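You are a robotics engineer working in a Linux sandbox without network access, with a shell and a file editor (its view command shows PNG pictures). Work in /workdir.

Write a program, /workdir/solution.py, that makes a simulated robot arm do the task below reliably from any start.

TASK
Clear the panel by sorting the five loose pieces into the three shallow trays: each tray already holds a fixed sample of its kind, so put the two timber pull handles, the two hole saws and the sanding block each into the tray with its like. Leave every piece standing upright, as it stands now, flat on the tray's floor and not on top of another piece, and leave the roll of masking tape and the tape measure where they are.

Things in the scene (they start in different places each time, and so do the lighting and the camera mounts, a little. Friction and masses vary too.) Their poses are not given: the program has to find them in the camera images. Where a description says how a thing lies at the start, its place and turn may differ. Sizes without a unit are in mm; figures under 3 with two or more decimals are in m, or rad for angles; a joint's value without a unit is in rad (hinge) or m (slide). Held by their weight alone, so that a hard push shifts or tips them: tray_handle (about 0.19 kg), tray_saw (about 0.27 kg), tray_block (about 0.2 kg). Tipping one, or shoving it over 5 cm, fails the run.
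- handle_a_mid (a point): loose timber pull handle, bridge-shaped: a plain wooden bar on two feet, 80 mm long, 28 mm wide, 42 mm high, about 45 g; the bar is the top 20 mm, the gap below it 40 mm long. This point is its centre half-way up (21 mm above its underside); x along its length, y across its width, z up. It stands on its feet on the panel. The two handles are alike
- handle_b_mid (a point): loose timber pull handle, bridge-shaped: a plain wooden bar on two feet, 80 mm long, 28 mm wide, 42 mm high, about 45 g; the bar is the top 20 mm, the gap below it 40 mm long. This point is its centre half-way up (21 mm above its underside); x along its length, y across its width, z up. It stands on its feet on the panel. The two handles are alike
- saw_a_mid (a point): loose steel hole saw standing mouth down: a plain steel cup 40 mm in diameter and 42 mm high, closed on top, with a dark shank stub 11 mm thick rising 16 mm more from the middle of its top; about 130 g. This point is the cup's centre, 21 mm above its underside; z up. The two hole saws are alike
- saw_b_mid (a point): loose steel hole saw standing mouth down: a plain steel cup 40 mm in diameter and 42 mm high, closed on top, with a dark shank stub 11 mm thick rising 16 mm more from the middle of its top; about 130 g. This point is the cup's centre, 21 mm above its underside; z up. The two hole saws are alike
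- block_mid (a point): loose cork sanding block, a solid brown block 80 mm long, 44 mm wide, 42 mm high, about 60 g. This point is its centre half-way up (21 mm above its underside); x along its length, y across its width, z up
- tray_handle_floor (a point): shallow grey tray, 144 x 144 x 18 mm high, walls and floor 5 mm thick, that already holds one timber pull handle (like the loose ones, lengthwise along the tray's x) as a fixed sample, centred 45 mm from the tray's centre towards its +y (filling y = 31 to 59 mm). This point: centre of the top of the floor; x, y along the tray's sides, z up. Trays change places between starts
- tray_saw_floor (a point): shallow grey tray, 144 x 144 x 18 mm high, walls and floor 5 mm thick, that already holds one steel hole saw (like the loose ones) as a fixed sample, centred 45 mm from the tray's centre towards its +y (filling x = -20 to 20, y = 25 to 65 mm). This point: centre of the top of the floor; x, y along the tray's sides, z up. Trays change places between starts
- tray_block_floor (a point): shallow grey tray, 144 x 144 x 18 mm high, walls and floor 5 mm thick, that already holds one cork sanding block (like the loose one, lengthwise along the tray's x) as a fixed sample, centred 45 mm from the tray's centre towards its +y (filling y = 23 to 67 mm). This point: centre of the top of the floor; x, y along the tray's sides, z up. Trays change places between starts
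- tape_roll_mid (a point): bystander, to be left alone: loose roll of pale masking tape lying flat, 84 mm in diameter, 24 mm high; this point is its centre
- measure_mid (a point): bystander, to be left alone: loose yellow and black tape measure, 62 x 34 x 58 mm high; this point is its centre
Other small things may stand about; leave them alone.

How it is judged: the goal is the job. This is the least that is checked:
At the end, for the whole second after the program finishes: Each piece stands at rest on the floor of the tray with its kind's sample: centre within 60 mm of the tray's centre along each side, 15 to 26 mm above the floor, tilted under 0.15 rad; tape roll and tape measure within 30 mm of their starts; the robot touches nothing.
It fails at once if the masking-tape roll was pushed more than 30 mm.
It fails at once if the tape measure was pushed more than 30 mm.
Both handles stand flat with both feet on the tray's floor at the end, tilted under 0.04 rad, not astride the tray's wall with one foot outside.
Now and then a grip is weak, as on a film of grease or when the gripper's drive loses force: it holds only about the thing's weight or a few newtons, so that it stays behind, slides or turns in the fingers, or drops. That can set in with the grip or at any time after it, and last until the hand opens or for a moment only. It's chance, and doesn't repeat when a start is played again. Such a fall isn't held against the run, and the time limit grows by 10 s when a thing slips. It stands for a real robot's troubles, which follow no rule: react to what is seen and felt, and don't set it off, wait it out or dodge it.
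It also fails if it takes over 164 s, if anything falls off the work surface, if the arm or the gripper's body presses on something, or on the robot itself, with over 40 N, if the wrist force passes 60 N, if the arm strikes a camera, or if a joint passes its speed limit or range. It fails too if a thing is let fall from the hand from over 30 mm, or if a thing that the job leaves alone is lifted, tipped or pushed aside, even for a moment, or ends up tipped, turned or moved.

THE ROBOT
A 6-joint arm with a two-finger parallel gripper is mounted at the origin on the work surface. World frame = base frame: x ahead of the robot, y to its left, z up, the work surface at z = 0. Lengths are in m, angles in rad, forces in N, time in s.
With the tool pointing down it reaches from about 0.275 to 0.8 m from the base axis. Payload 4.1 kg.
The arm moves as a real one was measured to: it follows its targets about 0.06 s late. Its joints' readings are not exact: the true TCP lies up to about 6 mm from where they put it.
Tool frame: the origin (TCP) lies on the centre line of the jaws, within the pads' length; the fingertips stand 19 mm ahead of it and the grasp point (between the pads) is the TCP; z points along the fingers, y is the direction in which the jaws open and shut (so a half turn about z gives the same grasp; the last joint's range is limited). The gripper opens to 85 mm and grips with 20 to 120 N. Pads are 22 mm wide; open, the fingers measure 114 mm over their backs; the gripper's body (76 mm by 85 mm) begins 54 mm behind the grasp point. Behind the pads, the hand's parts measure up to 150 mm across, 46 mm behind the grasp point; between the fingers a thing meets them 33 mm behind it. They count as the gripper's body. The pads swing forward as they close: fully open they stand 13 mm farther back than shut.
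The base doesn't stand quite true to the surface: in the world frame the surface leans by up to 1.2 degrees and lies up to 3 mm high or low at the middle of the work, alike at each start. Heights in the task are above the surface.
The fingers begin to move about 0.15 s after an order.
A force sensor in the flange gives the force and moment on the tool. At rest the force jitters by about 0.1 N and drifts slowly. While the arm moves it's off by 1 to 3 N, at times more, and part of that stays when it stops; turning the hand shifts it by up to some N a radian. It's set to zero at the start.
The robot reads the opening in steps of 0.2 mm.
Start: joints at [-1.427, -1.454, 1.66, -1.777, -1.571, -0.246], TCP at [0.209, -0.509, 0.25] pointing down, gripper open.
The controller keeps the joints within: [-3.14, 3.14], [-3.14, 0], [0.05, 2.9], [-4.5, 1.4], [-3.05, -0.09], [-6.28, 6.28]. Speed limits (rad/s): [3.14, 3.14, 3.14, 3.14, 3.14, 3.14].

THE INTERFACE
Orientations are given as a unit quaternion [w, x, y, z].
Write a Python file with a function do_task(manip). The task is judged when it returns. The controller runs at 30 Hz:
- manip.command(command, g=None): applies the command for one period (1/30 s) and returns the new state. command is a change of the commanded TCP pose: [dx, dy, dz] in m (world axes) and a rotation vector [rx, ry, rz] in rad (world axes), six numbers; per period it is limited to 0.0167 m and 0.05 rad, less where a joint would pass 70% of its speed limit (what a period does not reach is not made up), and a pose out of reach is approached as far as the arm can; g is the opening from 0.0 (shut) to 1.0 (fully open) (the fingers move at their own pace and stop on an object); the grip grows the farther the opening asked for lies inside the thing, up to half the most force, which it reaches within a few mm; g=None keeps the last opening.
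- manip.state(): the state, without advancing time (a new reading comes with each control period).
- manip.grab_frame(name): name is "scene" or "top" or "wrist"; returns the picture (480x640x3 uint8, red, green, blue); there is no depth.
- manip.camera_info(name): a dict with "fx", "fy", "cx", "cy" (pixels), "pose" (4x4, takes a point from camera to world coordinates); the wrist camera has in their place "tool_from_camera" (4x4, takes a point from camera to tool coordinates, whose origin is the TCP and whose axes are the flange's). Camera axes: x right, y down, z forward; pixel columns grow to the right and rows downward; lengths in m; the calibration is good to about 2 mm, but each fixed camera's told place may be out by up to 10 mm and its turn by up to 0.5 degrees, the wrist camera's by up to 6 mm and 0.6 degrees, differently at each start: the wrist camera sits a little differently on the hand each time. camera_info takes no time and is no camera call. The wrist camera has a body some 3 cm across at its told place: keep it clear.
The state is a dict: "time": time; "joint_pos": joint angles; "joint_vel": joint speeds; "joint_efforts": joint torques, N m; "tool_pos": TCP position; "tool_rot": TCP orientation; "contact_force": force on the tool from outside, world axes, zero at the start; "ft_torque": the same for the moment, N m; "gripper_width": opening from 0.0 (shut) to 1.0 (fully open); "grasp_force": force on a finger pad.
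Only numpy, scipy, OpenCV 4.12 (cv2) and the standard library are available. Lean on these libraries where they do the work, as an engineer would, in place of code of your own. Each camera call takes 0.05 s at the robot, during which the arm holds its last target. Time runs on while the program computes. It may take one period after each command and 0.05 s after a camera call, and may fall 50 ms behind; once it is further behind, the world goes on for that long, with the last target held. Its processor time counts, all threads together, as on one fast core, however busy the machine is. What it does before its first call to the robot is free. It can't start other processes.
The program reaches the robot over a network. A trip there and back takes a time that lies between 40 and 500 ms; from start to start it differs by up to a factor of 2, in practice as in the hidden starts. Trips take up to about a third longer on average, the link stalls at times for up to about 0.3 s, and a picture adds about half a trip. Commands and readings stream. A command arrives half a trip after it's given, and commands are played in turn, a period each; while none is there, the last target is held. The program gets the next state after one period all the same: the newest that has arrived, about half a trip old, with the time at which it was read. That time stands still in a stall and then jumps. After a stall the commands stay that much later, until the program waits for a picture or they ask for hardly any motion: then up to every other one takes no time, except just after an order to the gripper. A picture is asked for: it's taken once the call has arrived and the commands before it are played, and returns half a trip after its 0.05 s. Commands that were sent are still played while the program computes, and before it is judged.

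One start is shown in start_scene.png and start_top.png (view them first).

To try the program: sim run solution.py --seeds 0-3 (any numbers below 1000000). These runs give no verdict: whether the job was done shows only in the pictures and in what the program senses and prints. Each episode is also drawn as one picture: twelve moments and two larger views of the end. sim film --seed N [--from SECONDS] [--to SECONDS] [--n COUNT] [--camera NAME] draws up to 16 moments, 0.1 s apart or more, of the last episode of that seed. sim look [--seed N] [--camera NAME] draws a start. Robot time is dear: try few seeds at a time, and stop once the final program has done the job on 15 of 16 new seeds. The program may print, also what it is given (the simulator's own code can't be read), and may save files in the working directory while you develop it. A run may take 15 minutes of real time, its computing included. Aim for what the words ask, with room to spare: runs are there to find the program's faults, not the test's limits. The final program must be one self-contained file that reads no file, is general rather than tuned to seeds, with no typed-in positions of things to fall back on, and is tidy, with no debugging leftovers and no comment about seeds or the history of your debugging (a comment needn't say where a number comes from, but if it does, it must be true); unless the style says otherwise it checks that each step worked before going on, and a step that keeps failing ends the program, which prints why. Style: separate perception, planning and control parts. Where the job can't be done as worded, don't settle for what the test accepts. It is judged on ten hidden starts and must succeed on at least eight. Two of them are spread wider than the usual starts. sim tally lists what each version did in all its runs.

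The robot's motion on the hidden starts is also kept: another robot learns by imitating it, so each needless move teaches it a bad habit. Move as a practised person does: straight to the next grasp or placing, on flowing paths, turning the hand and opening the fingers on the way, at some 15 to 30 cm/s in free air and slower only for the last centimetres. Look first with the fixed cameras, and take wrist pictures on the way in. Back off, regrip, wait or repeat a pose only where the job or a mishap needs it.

View /workdir/start_scene.png

View /workdir/start_top.png

```bash
cd /workdir; ls -la; sim --help; sim run --help; sim look --help; sim film --help; nproc; python3 -c "import cv2,scipy,numpy;print(cv2.__version__,scipy.__version__,numpy.__version__)"
```

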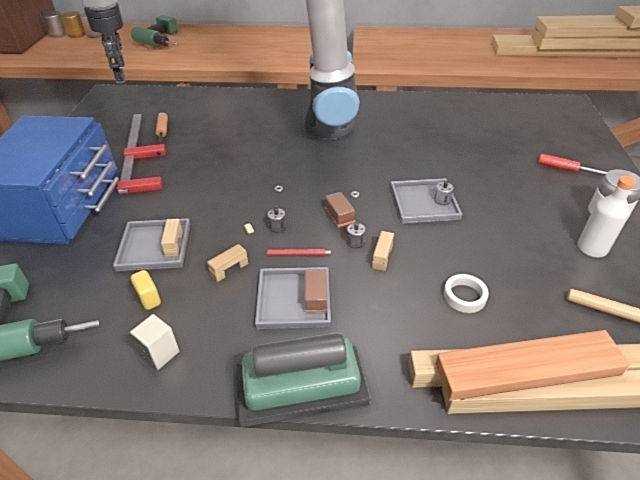

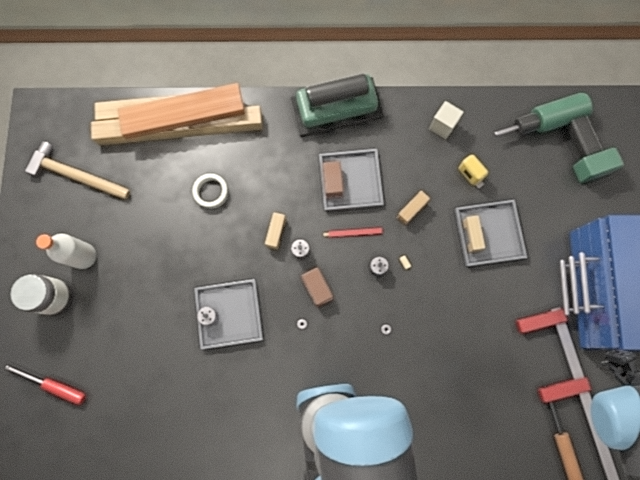

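```text
total 864
drwxr-xr-x  3 agent agent   4096 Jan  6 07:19 .
drwxr-xr-x 23 root  root    4096 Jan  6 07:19 ..
drwxr-xr-x  2 agent agent   4096 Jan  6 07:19 pics
-rw-r--r--  1 agent agent 423664 Jan  1  1970 start_scene.png
-rw-r--r--  1 agent agent 444842 Jan  1  1970 start_top.png
usage: sim [-h] {run,look,film,tally} ...

positional arguments:
  {run,look,film,tally}

options:
  -h, --help            show this help message and exit
usage: sim run [-h] [--seeds SEEDS] [--film] program

positional arguments:
  program

options:
  -h, --help     show this help message and exit
  --seeds SEEDS
  --film
usage: sim look [-h] [--seed SEED] [--camera CAMERA]

options:
  -h, --help       show this help message and exit
  --seed SEED
  --camera CAMERA
usage: sim film [-h] [--seed SEED] [--from START] [--to STOP] [--n N]
                [--camera CAMERA]

options:
  -h, --help       show this help message and exit
  --seed SEED
  --from START
  --to STOP
  --n N
  --camera CAMERA
4
4.12.0 1.16.1 2.3.5
```

```bash
cd /workdir; mkdir -p data; cat > probe.py <<'E'
import numpy as np, cv2, pickle, time, os
def do_task(m):
    s=m.state(); print(s)
    d={}
    for n in ('top','scene','wrist'):
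        d[n]=m.grab_frame(n); d[n+'_i']=m.camera_info(n); print(n,d[n+'_i'], m.state()['time'])
    d['s']=s
    k=len(os.listdir('/workdir/data'))
    pickle.dump(d,open('/workdir/data/p%d_%d.pkl'%(k,os.getpid()),'wb'))
E
sim run probe.py --seeds 0; for s in 1 2; do sim look --seed $s --camera top; done; ls data pics
```

```text
seed 0: ran (1.63 s)
  peaks (forces smoothed over 0.04 s; joint_speed as a share of its limit): {'wrist_N': 0.02, 'joint_speed': 0.0}
  printed:
    {'time': 0.0, 'joint_pos': array([-1.427124, -1.453512,  1.660032, -1.777296, -1.5708  , -0.246144]), 'joint_vel': array([ 1.84378661e-03, -8.89342701e-04, -3.19210624e-03, -1.26298947e-03,
           -2.45104293e-03,  8.19128570e-05]), 'joint_efforts': array([ 4.07942996e-01, -2.84860980e+01, -2.25877965e+01, -2.50176990e+00,
            1.02655463e-02,  1.87434157e-03]), 'tool_pos': array([ 0.20898942, -0.50871519,  0.25029665]), 'tool_rot': array([-6.31476689e-06,  8.30667962e-01, -5.56768117e-01, -8.17260520e-06]), 'contact_force': array([0., 0., 0.]), 'ft_torque': array([-9.06042205e-05, -1.27483033e-03,  7.71158123e-04]), 'grasp_force': 0.0, 'gripper_width': 1.0001405152224825}
    top {'fx': 530.9217086180473, 'fy': 530.9217086180473, 'cx': 320.0977678362554, 'cy': 239.53117930369703, 'pose': array([[-0.02655424, -0.97759452,  0.20881528,  0.29423989],
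           [-0.99957494,  0.0234519 , -0.01731916,  0.03247668],
           [ 0.012034  , -0.20918642, -0.97780173,  1.25477407],
           [ 0.        ,  0.        ,  0.        ,  1.        ]])} 0.0917
    scene {'fx': 483.1163343193993, 'fy': 483.1163343193993, 'cx': 317.11233244450835, 'cy': 234.65666724844013, 'pose': array([[-0.06917105,  0.70005146, -0.71073435,  1.30128281],
           [ 0.99759138,  0.04484194, -0.05292101,  0.08528176],
           [-0.00517673, -0.71268307, -0.70146707,  0.80526364],
           [ 0.        ,  0.        ,  0.        ,  1.        ]])} 0.2
    wrist {'fx': 455.3402155855253, 'fy': 455.3402155855253, 'cx': 313.35404579011976, 'cy': 242.52531592589037, 'tool_from_camera': array([[-3.45436971e-04, -9.52612497e-01, -3.04186310e-01,
             7.73002330e-02],
           [ 9.99999940e-01, -3.40670454e-04, -6.87408257e-05,
             1.77466843e-02],
           [-3.81439188e-05, -3.04186316e-01,  9.52612557e-01,
            -1.23784586e-01],
           [ 0.00000000e+00,  0.00000000e+00,  0.00000000e+00,
             1.00000000e+00]])} 0.3167
1 run
picture: /workdir/pics/look_1.png
picture: /workdir/pics/look_2.png
data:
p0_882.pkl

pics:
look_1.png
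look_2.png
```

```bash
cd /workdir; cat > probe.py <<'E'
import numpy as np, cv2, pickle, time, os
def do_task(m):
    s=m.state()
    d={}
    for n in ('top','scene','wrist'):
        d[n]=m.grab_frame(n); d[n+'_i']=m.camera_info(n)
    d['s']=s
    name='/workdir/data/p_%d.pkl'%(int(d['top_i']['fx']*1e4)%100000)
    pickle.dump(d,open(name,'wb')); print(name, m.state()['time'])
E
rm data/*; sim run probe.py --seeds 0-15 | grep -E "seed|data"; ls pics; sim tally
```

View /workdir/pics/look_1.png

```text
seed 0: ran (1.63 s)
    /workdir/data/p_9217.pkl 0.3167
seed 1: ran (1.69 s)
    /workdir/data/p_9217.pkl 0.3667
seed 2: ran (1.63 s)
    /workdir/data/p_9217.pkl 0.3167
seed 3: ran (1.74 s)
    /workdir/data/p_9217.pkl 0.4083
seed 4: ran (1.64 s)
    /workdir/data/p_9217.pkl 0.325
seed 5: ran (1.69 s)
    /workdir/data/p_9217.pkl 0.3667
seed 6: ran (1.69 s)
    /workdir/data/p_9217.pkl 0.3667
seed 7: ran (1.67 s)
    /workdir/data/p_9217.pkl 0.35
seed 8: ran (1.64 s)
    /workdir/data/p_9217.pkl 0.325
seed 9: ran (1.69 s)
    /workdir/data/p_9217.pkl 0.3667
seed 10: ran (1.66 s)
    /workdir/data/p_9217.pkl 0.3417
seed 11: ran (1.64 s)
    /workdir/data/p_9217.pkl 0.325
seed 12: ran (1.66 s)
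    /workdir/data/p_9217.pkl 0.3417
seed 13: ran (1.64 s)
    /workdir/data/p_9217.pkl 0.325
seed 14: ran (1.67 s)
    /workdir/data/p_9217.pkl 0.35
seed 15: ran (1.64 s)
    /workdir/data/p_9217.pkl 0.325
look_1.png
look_2.png
version 1, probe.py: 1 runs, on seeds 0; peak wrist force 0 N, highest fall 0 mm, largest shift of a thing to be left alone 0 mm
version 2, probe.py: 16 runs, on seeds 0-15; peak wrist force 0 N, highest fall 0 mm, largest shift of a thing to be left alone 0 mm
The program as it stands hasn't run.
```

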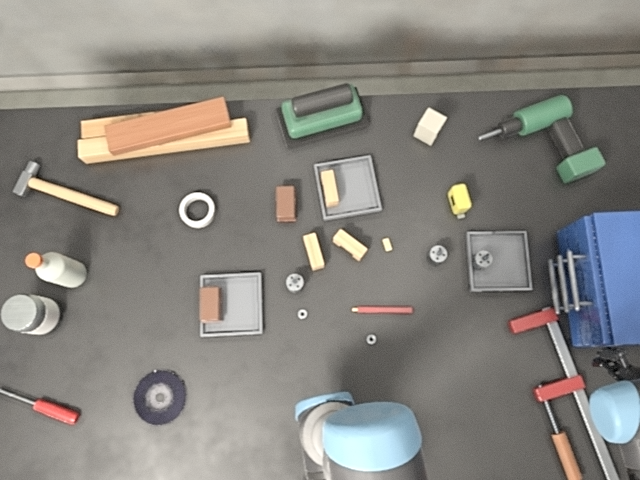

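```bash
cd /workdir; rm data/*; sed -i "s/int(d\['top_i'\]\['fx'\]\*1e4)%100000/int(d['top_i']['pose'][0,3]*1e8)%1000000/" probe.py; sim run probe.py --seeds 0-15 | grep -E "data" | awk '{print $1}' > names; i=0; for f in $(cat names); do mv $f data/s$i.pkl; i=$((i+1)); done; ls data
cat > mont.py <<'E'
import pickle,cv2,numpy as np
D=[pickle.load(open(f'data/s{i}.pkl','rb')) for i in range(16)]
for k in range(2):
  for c in ('top','scene'):
    ims=[d[c][60:400,100:600,::-1] if c=='top' else d[c][100:420,50:550,::-1] for d in D[8*k:8*k+8]]
    ims.append(ims[0]*0)
    cv2.imwrite(f'pics/m_{c}{k}.png',np.vstack([np.hstack(ims[3*r:3*r+3]) for r in range(3)]))
for d in D: print(d['top_i']['pose'][:3,3].round(3),d['scene_i']['pose'][:3,3].round(3),d['wrist_i']['tool_from_camera'][:3,3].round(4), d['wrist_i']['tool_from_camera'][:3,2].round(4))
cv2.imwrite('pics/w.png',D[0]['wrist'][...,::-1])
E
python3 mont.py
```

View /workdir/pics/m_top0.png

View /workdir/pics/m_top1.png

View /workdir/pics/m_scene0.png

View /workdir/pics/w.png

```text
s0.pkl
s1.pkl
s10.pkl
s11.pkl
s12.pkl
s13.pkl
s14.pkl
s15.pkl
s2.pkl
s3.pkl
s4.pkl
s5.pkl
s6.pkl
s7.pkl
s8.pkl
s9.pkl
[0.294 0.032 1.255] [1.301 0.085 0.805] [ 0.0773  0.0177 -0.1238] [-3.042e-01 -1.000e-04  9.526e-01]
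[0.272 0.045 1.273] [1.306 0.064 0.763] [ 0.0773  0.0177 -0.1238] [-3.042e-01 -1.000e-04  9.526e-01]
[0.287 0.06  1.282] [1.319 0.094 0.787] [ 0.0773  0.0178 -0.1238] [-3.042e-01 -1.000e-04  9.526e-01]
[0.299 0.043 1.282] [1.32  0.08  0.789] [ 0.0773  0.0177 -0.1238] [-3.042e-01 -1.000e-04  9.526e-01]
[0.274 0.031 1.274] [1.317 0.104 0.791] [ 0.0773  0.0177 -0.1238] [-3.042e-01 -1.000e-04  9.526e-01]
[0.284 0.055 1.263] [1.309 0.075 0.79 ] [ 0.0773  0.0178 -0.1238] [-3.042e-01 -1.000e-04  9.526e-01]
[0.309 0.03  1.268] [1.304 0.083 0.797] [ 0.0773  0.0177 -0.1238] [-3.042e-01 -1.000e-04  9.526e-01]
[0.268 0.033 1.258] [1.294 0.071 0.764] [ 0.0773  0.0177 -0.1238] [-3.042e-01 -1.000e-04  9.526e-01]
[0.306 0.05  1.272] [1.337 0.086 0.763] [ 0.0773  0.0178 -0.1238] [-3.042e-01 -1.000e-04  9.526e-01]
[0.287 0.045 1.279] [1.306 0.094 0.776] [ 0.0773  0.0177 -0.1238] [-3.042e-01 -1.000e-04  9.526e-01]
[0.311 0.032 1.284] [1.304 0.094 0.788] [ 0.0773  0.0177 -0.1238] [-3.042e-01 -1.000e-04  9.526e-01]
[0.279 0.035 1.285] [1.295 0.103 0.787] [ 0.0773  0.0178 -0.1238] [-3.042e-01 -1.000e-04  9.526e-01]
[0.291 0.051 1.266] [1.307 0.094 0.797] [ 0.0773  0.0177 -0.1238] [-3.042e-01 -1.000e-04  9.526e-01]
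[0.308 0.042 1.282] [1.323 0.089 0.792] [ 0.0773  0.0178 -0.1238] [-3.042e-01 -1.000e-04  9.526e-01]
[0.305 0.047 1.272] [1.319 0.078 0.782] [ 0.0773  0.0177 -0.1238] [-3.042e-01 -1.000e-04  9.526e-01]
[0.284 0.047 1.281] [1.302 0.061 0.773] [ 0.0773  0.0177 -0.1238] [-3.042e-01 -1.000e-04  9.526e-01]
```

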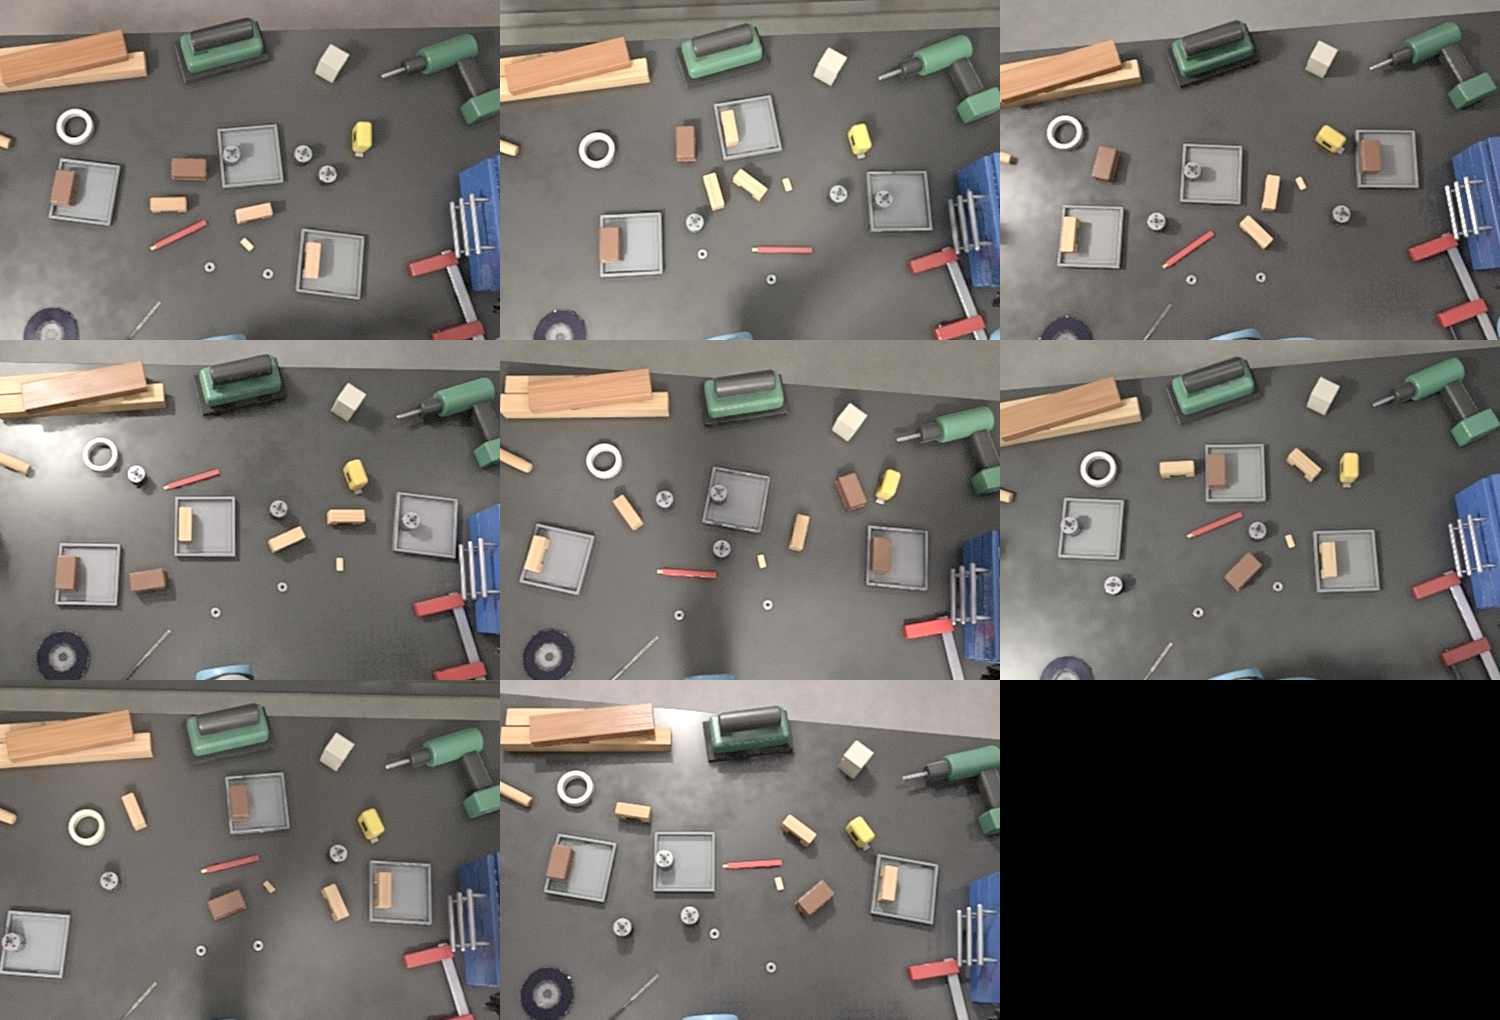

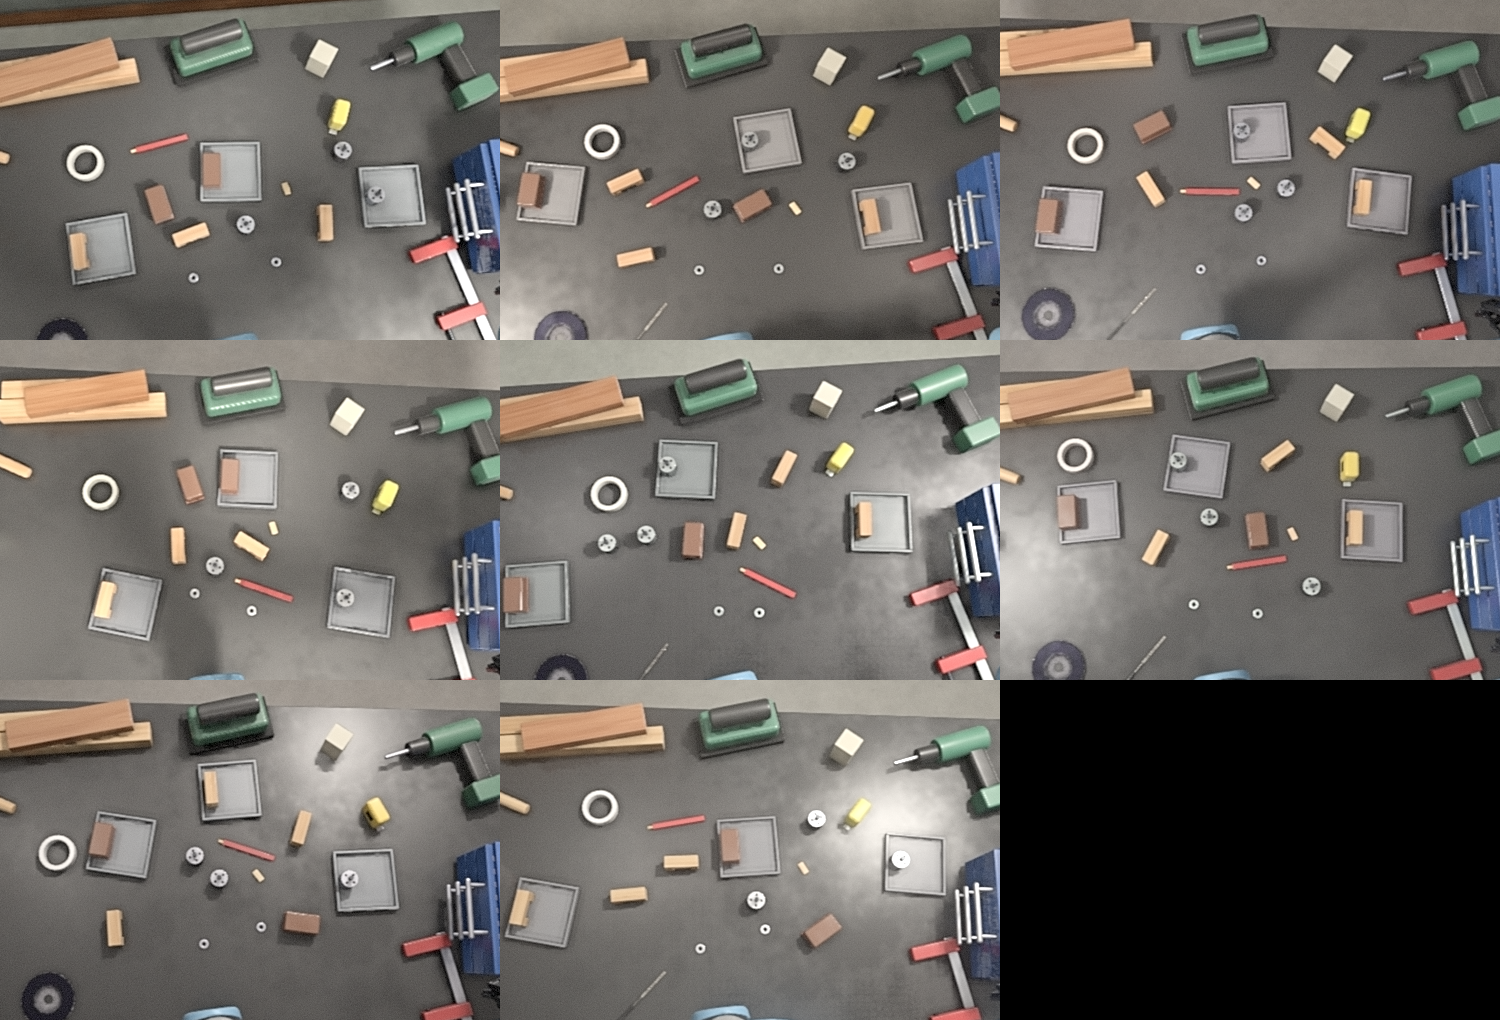

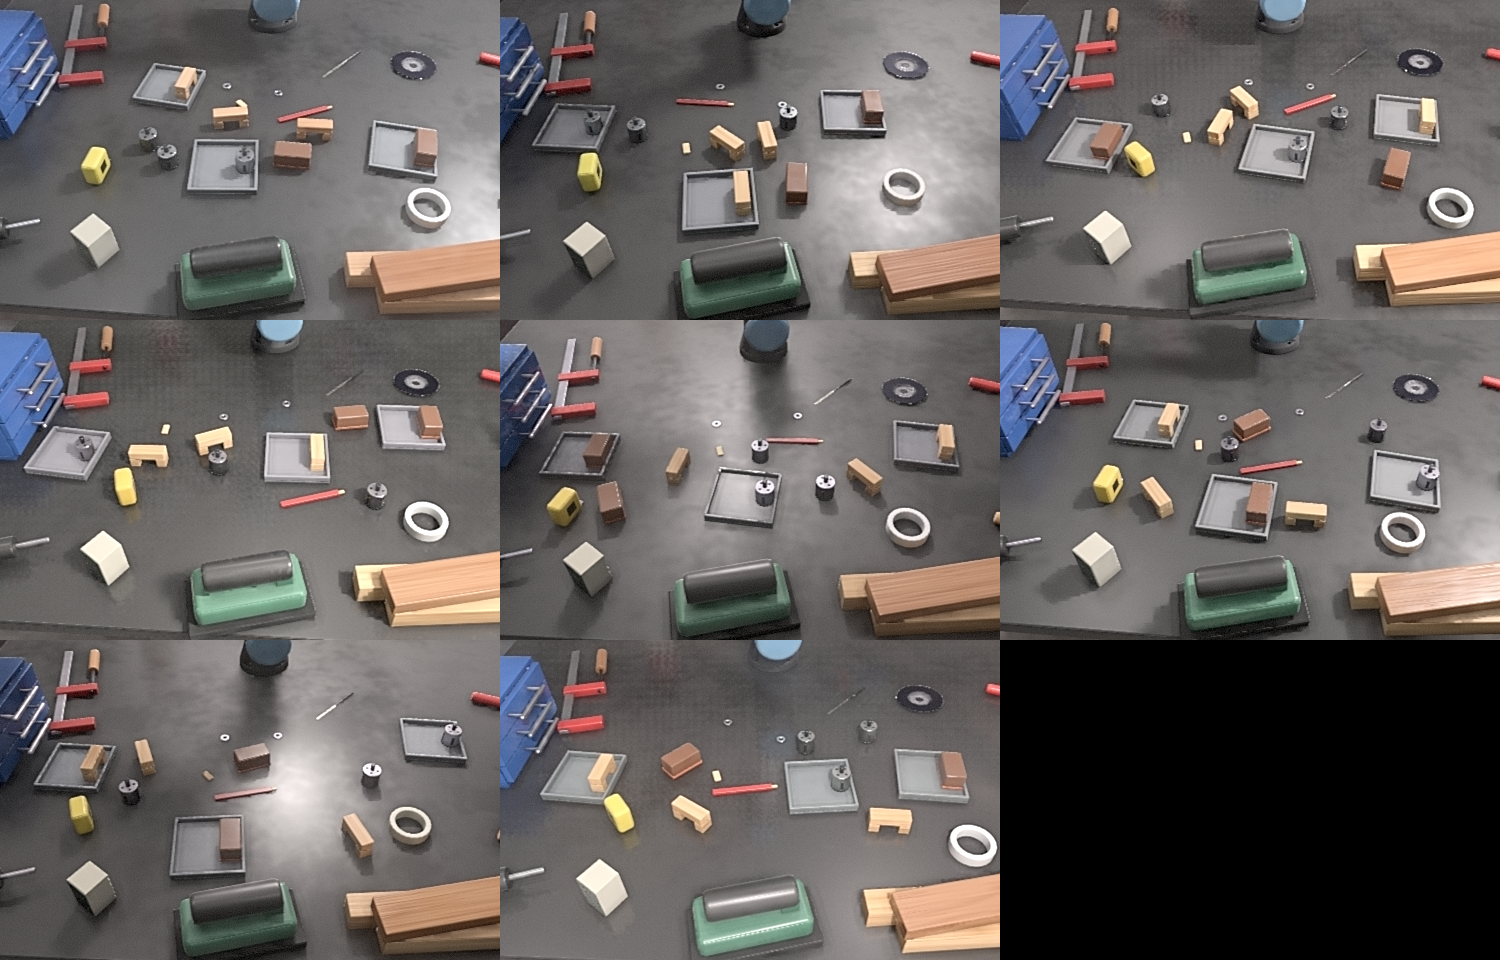

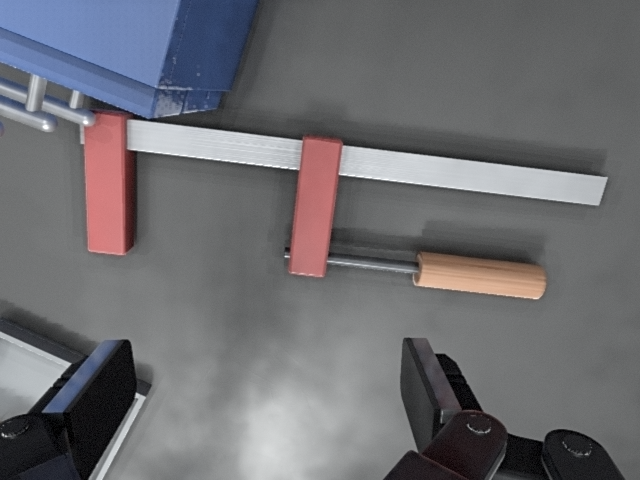

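```bash
cd /workdir; cat > z.py <<'E'
import pickle,cv2,numpy as np
D=[pickle.load(open(f'data/s{i}.pkl','rb')) for i in range(16)]
ims=[cv2.resize(D[i]['top'][140:340,290:600,::-1],None,fx=2.5,fy=2.5,interpolation=cv2.INTER_CUBIC) for i in (15,3,10,6)]
cv2.imwrite('pics/z.png',np.vstack([np.hstack(ims[:2]),np.hstack(ims[2:])]))
ims=[(255*(d['wrist'][290:,:,::-1]/255.)**.6).astype('u1') for d in D[:12]]
cv2.imwrite('pics/w.png',np.vstack([np.hstack(ims[2*r:2*r+2]) for r in range(6)]))
cv2.imwrite('pics/z2.png',np.hstack([cv2.resize(D[3]['top'][150:450,440:,::-1],None,fx=3,fy=3),cv2.resize(D[3]['scene'][50:350,:200,::-1],None,fx=3,fy=3)]))
E
python3 z.py
```

View /workdir/pics/z.png

View /workdir/pics/w.png

View /workdir/pics/z2.png

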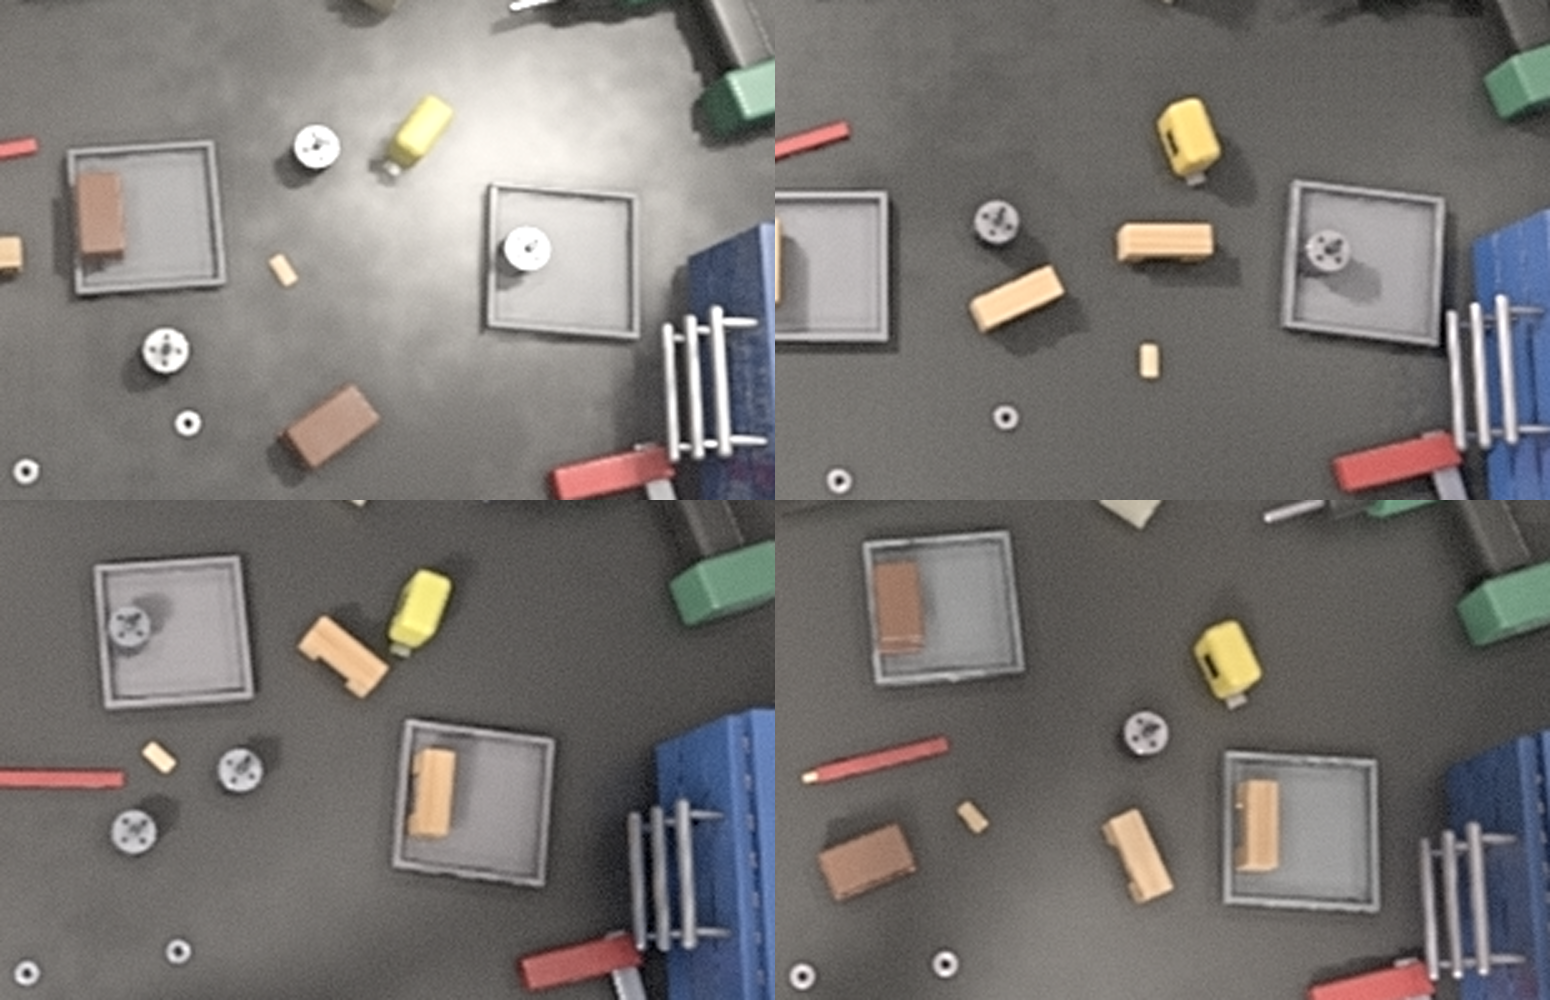

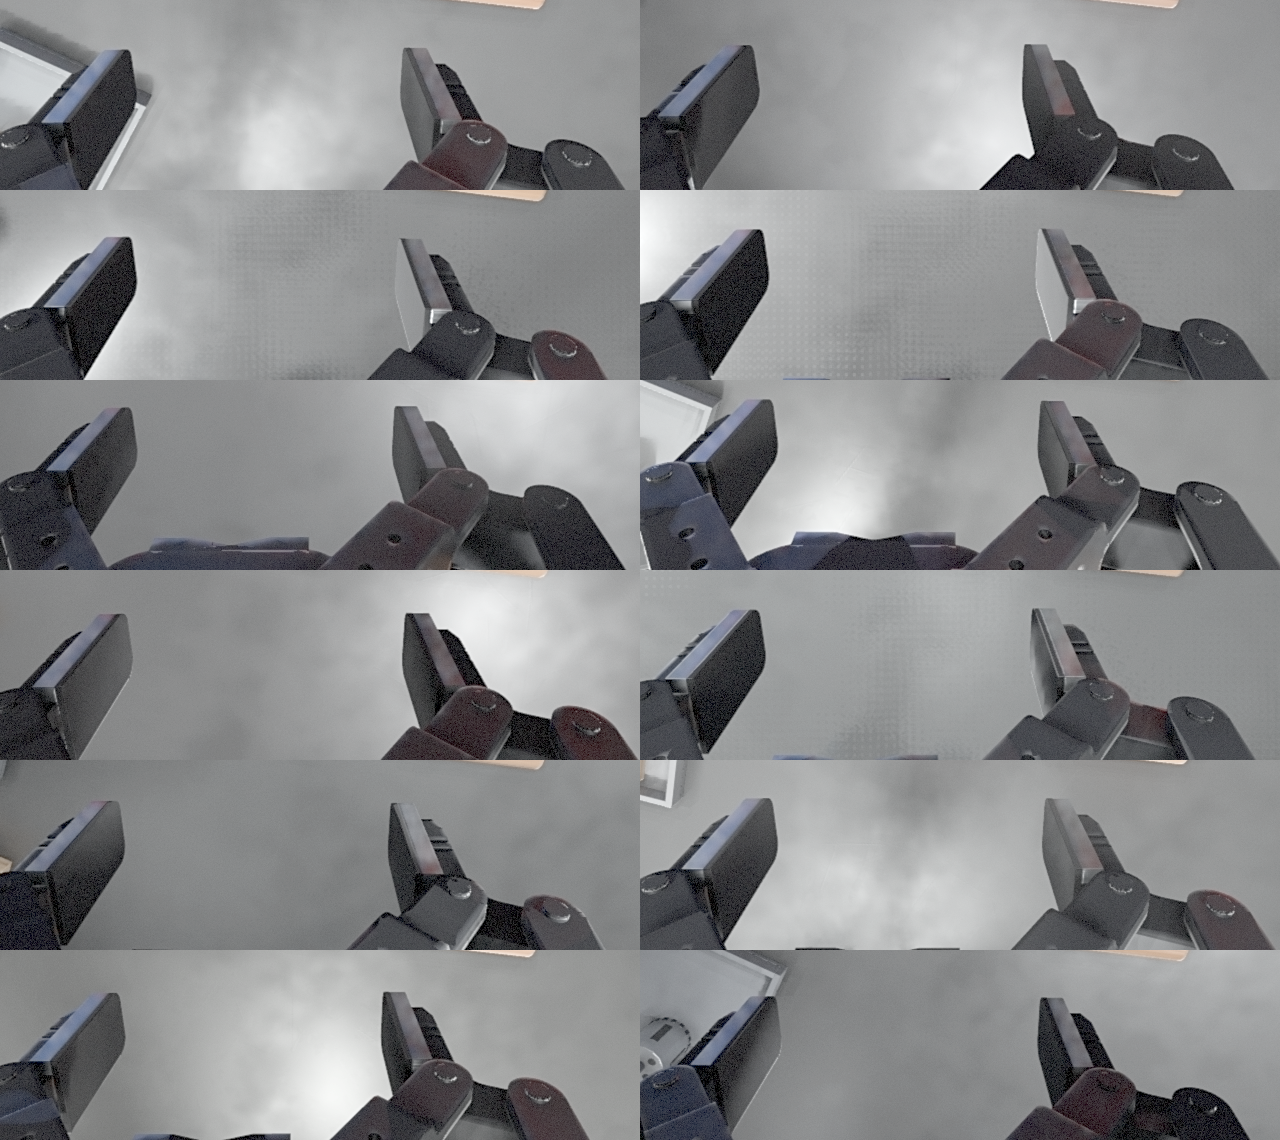

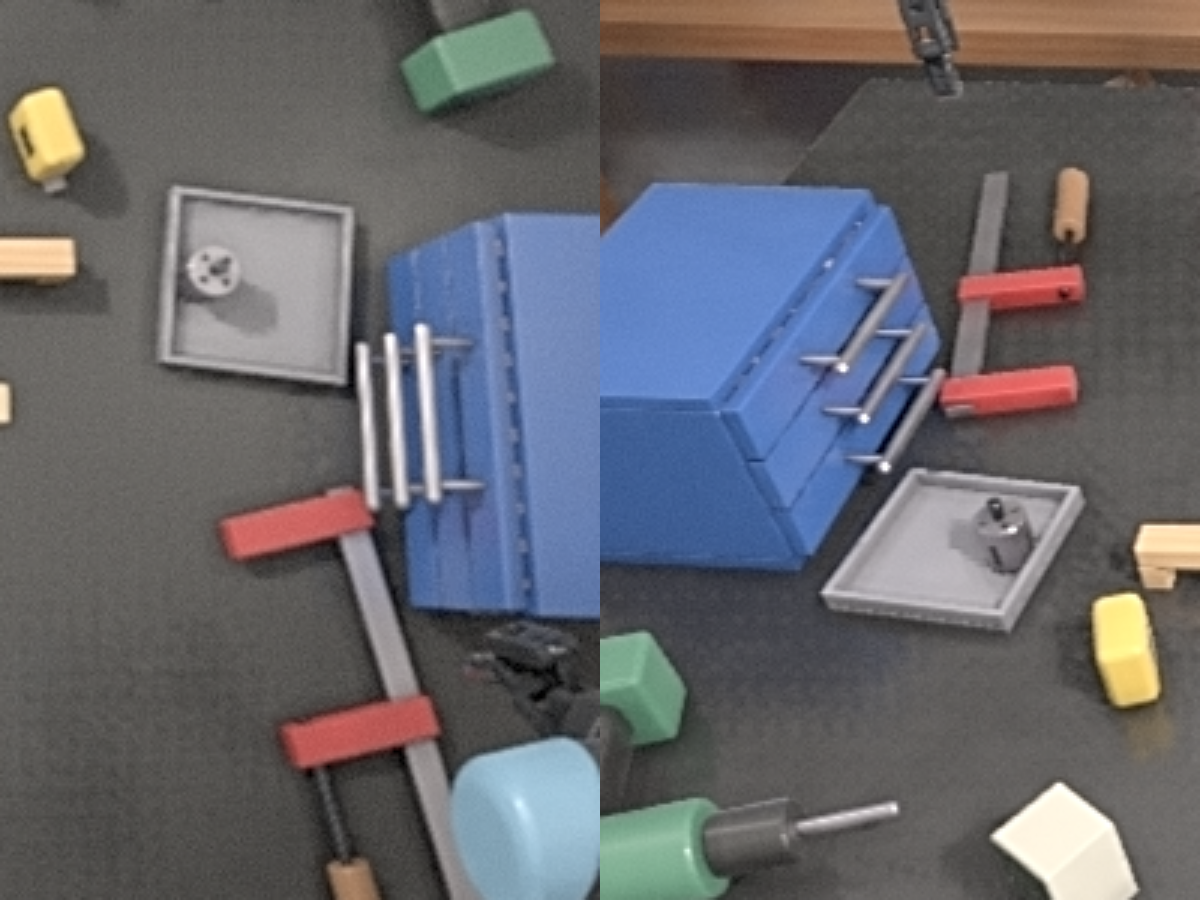

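```bash
cd /workdir; cat > tri.py <<'E'
import pickle,cv2,numpy as np
d=pickle.load(open('data/s3.pkl','rb'))
def P(i): return np.array([[i['fx'],0,i['cx']],[0,i['fy'],i['cy']],[0,0,1]])@np.linalg.inv(i['pose'])[:3]
def tri(a,b):
    a=(440+a[0]/3,150+a[1]/3); b=((b[0]-600)/3,50+b[1]/3)
    X=cv2.triangulatePoints(P(d['top_i']),P(d['scene_i']),np.array(a),np.array(b)); return (X[:3,0]/X[3,0]).round(3)
for n,a,b in [('h1 near',(362,345),(886,466)),('h1 far',(372,505),(940,373)),('h3 near',(421,326),(843,368)),('h3 far',(433,500),(904,276)),('top corner',(503,215),(718,402)),('bottom',(390,260),(806,558)),('tray',(353,208),(823,596)),('tray',(347,385),(915,470)),('tray',(172,187),(1008,617)),('clamp',(222,525),(1075,390))]: print(n,tri(a,b))
# colours
for s in range(16):
    d=pickle.load(open(f'data/s{s}.pkl','rb'))
    im=cv2.GaussianBlur(d['top'],(0,0),1); h=cv2.cvtColor(im,cv2.COLOR_RGB2HSV)
    m=((h[...,1]>50)&(h[...,2]>60)).astype('u1'); m[:140]=0; m[380:]=0; m[:,:100]=0; m[:,530:]=0
    n,l,st,c=cv2.connectedComponentsWithStats(cv2.erode(m,np.ones((3,3))))
    print(s,[(int(st[k,4]),*np.median(h[l==k],0).astype(int).tolist()) for k in range(1,n) if 60<st[k,4]<900])
E
python3 tri.py
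```

```text
h1 near [ 0.483 -0.529  0.045]
h1 far [ 0.358 -0.532  0.042]
h3 near [ 0.483 -0.528  0.142]
h3 far [ 0.358 -0.53   0.14 ]
top corner [ 0.56  -0.577  0.17 ]
bottom [ 0.558 -0.572  0.014]
tray [ 0.6   -0.541  0.017]
tray [ 0.454 -0.528  0.016]
tray [ 0.614 -0.394  0.016]
clamp [ 0.342 -0.425  0.014]
0 [(808, 14, 79, 177), (669, 25, 110, 210), (133, 14, 79, 193), (780, 10, 91, 173), (694, 10, 84, 183), (595, 14, 84, 235), (576, 14, 78, 244), (460, 1, 104, 188), (540, 14, 73, 249), (331, 1, 112, 187)]
1 [(398, 24, 59, 254), (630, 27, 99, 234), (697, 11, 84, 197), (250, 19, 66, 222), (181, 25, 61, 253), (215, 25, 59, 252), (618, 11, 83, 208), (421, 2, 86, 199), (319, 2, 112, 194)]
2 [(632, 22, 112, 201), (610, 10, 89, 154), (657, 10, 75, 183), (101, 17, 66, 236), (588, 16, 76, 242), (77, 18, 60, 214), (596, 16, 74, 245), (503, 19, 70, 252), (482, 1, 112, 186), (337, 1, 128, 180)]
3 [(266, 17, 76, 250), (639, 22, 111, 216), (391, 2, 101, 201), (424, 19, 65, 252), (587, 16, 82, 242), (539, 17, 73, 248), (644, 10, 80, 184), (691, 11, 81, 181), (244, 1, 121, 188)]
4 [(437, 15, 84, 227), (594, 24, 103, 239), (780, 10, 86, 182), (541, 16, 77, 247), (543, 15, 83, 225), (548, 17, 78, 252), (591, 10, 84, 160), (484, 2, 107, 179), (444, 1, 127, 238)]
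5 [(604, 16, 77, 221), (627, 23, 109, 215), (528, 11, 83, 169), (547, 17, 74, 230), (129, 17, 72, 213), (394, 1, 101, 176), (509, 17, 73, 232), (697, 11, 84, 170), (257, 1, 109, 177)]
6 [(692, 15, 76, 164), (529, 10, 86, 155), (596, 15, 75, 238), (213, 15, 78, 206), (697, 23, 110, 194), (429, 2, 99, 163), (493, 15, 83, 212), (86, 16, 64, 179), (587, 15, 76, 221), (737, 10, 81, 158), (430, 1, 113, 207)]
7 [(417, 16, 76, 233), (516, 17, 76, 245), (591, 25, 102, 218), (488, 19, 67, 248), (641, 10, 79, 186), (420, 1, 100, 210), (507, 16, 74, 251), (637, 10, 83, 181), (337, 1, 118, 217)]
8 [(561, 26, 102, 222), (434, 2, 103, 192), (112, 15, 74, 188), (506, 11, 79, 182), (63, 19, 60, 192), (712, 11, 82, 174), (599, 15, 79, 205), (589, 15, 73, 248), (498, 15, 84, 211), (322, 1, 123, 209)]
9 [(601, 21, 113, 215), (244, 14, 84, 195), (602, 14, 88, 227), (769, 10, 84, 181), (472, 2, 114, 173), (751, 10, 88, 167), (591, 14, 89, 219), (579, 14, 81, 243), (322, 2, 103, 198)]
10 [(730, 10, 85, 172), (234, 15, 82, 191), (546, 15, 80, 244), (546, 15, 85, 224), (444, 1, 101, 180), (666, 10, 77, 183), (497, 1, 109, 161)]
11 [(650, 15, 80, 106), (450, 17, 81, 243), (553, 11, 74, 213), (671, 11, 83, 195), (634, 27, 101, 212), (609, 15, 84, 233), (553, 21, 69, 249), (462, 2, 107, 184), (487, 20, 64, 254), (359, 1, 125, 233)]
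12 [(473, 28, 94, 238), (481, 16, 73, 244), (125, 15, 78, 208), (446, 15, 75, 247), (507, 15, 74, 240), (619, 10, 81, 178), (455, 1, 107, 201), (706, 10, 78, 161), (272, 2, 76, 236)]
13 [(369, 15, 86, 122), (532, 16, 77, 224), (600, 23, 106, 206), (192, 16, 68, 231), (220, 10, 57, 190), (524, 16, 78, 224), (668, 10, 80, 157), (497, 16, 72, 244), (440, 1, 104, 175), (330, 1, 113, 176)]
14 [(375, 16, 75, 227), (172, 16, 79, 185), (488, 22, 100, 222), (423, 15, 76, 227), (616, 10, 72, 165), (356, 2, 89, 182), (608, 16, 77, 208), (614, 10, 82, 158), (396, 1, 121, 183)]
15 [(384, 17, 72, 200), (217, 27, 75, 242), (391, 2, 99, 196), (477, 10, 68, 184), (483, 17, 71, 238), (497, 16, 74, 228), (564, 16, 76, 217), (585, 10, 67, 182), (293, 1, 106, 219)]
```

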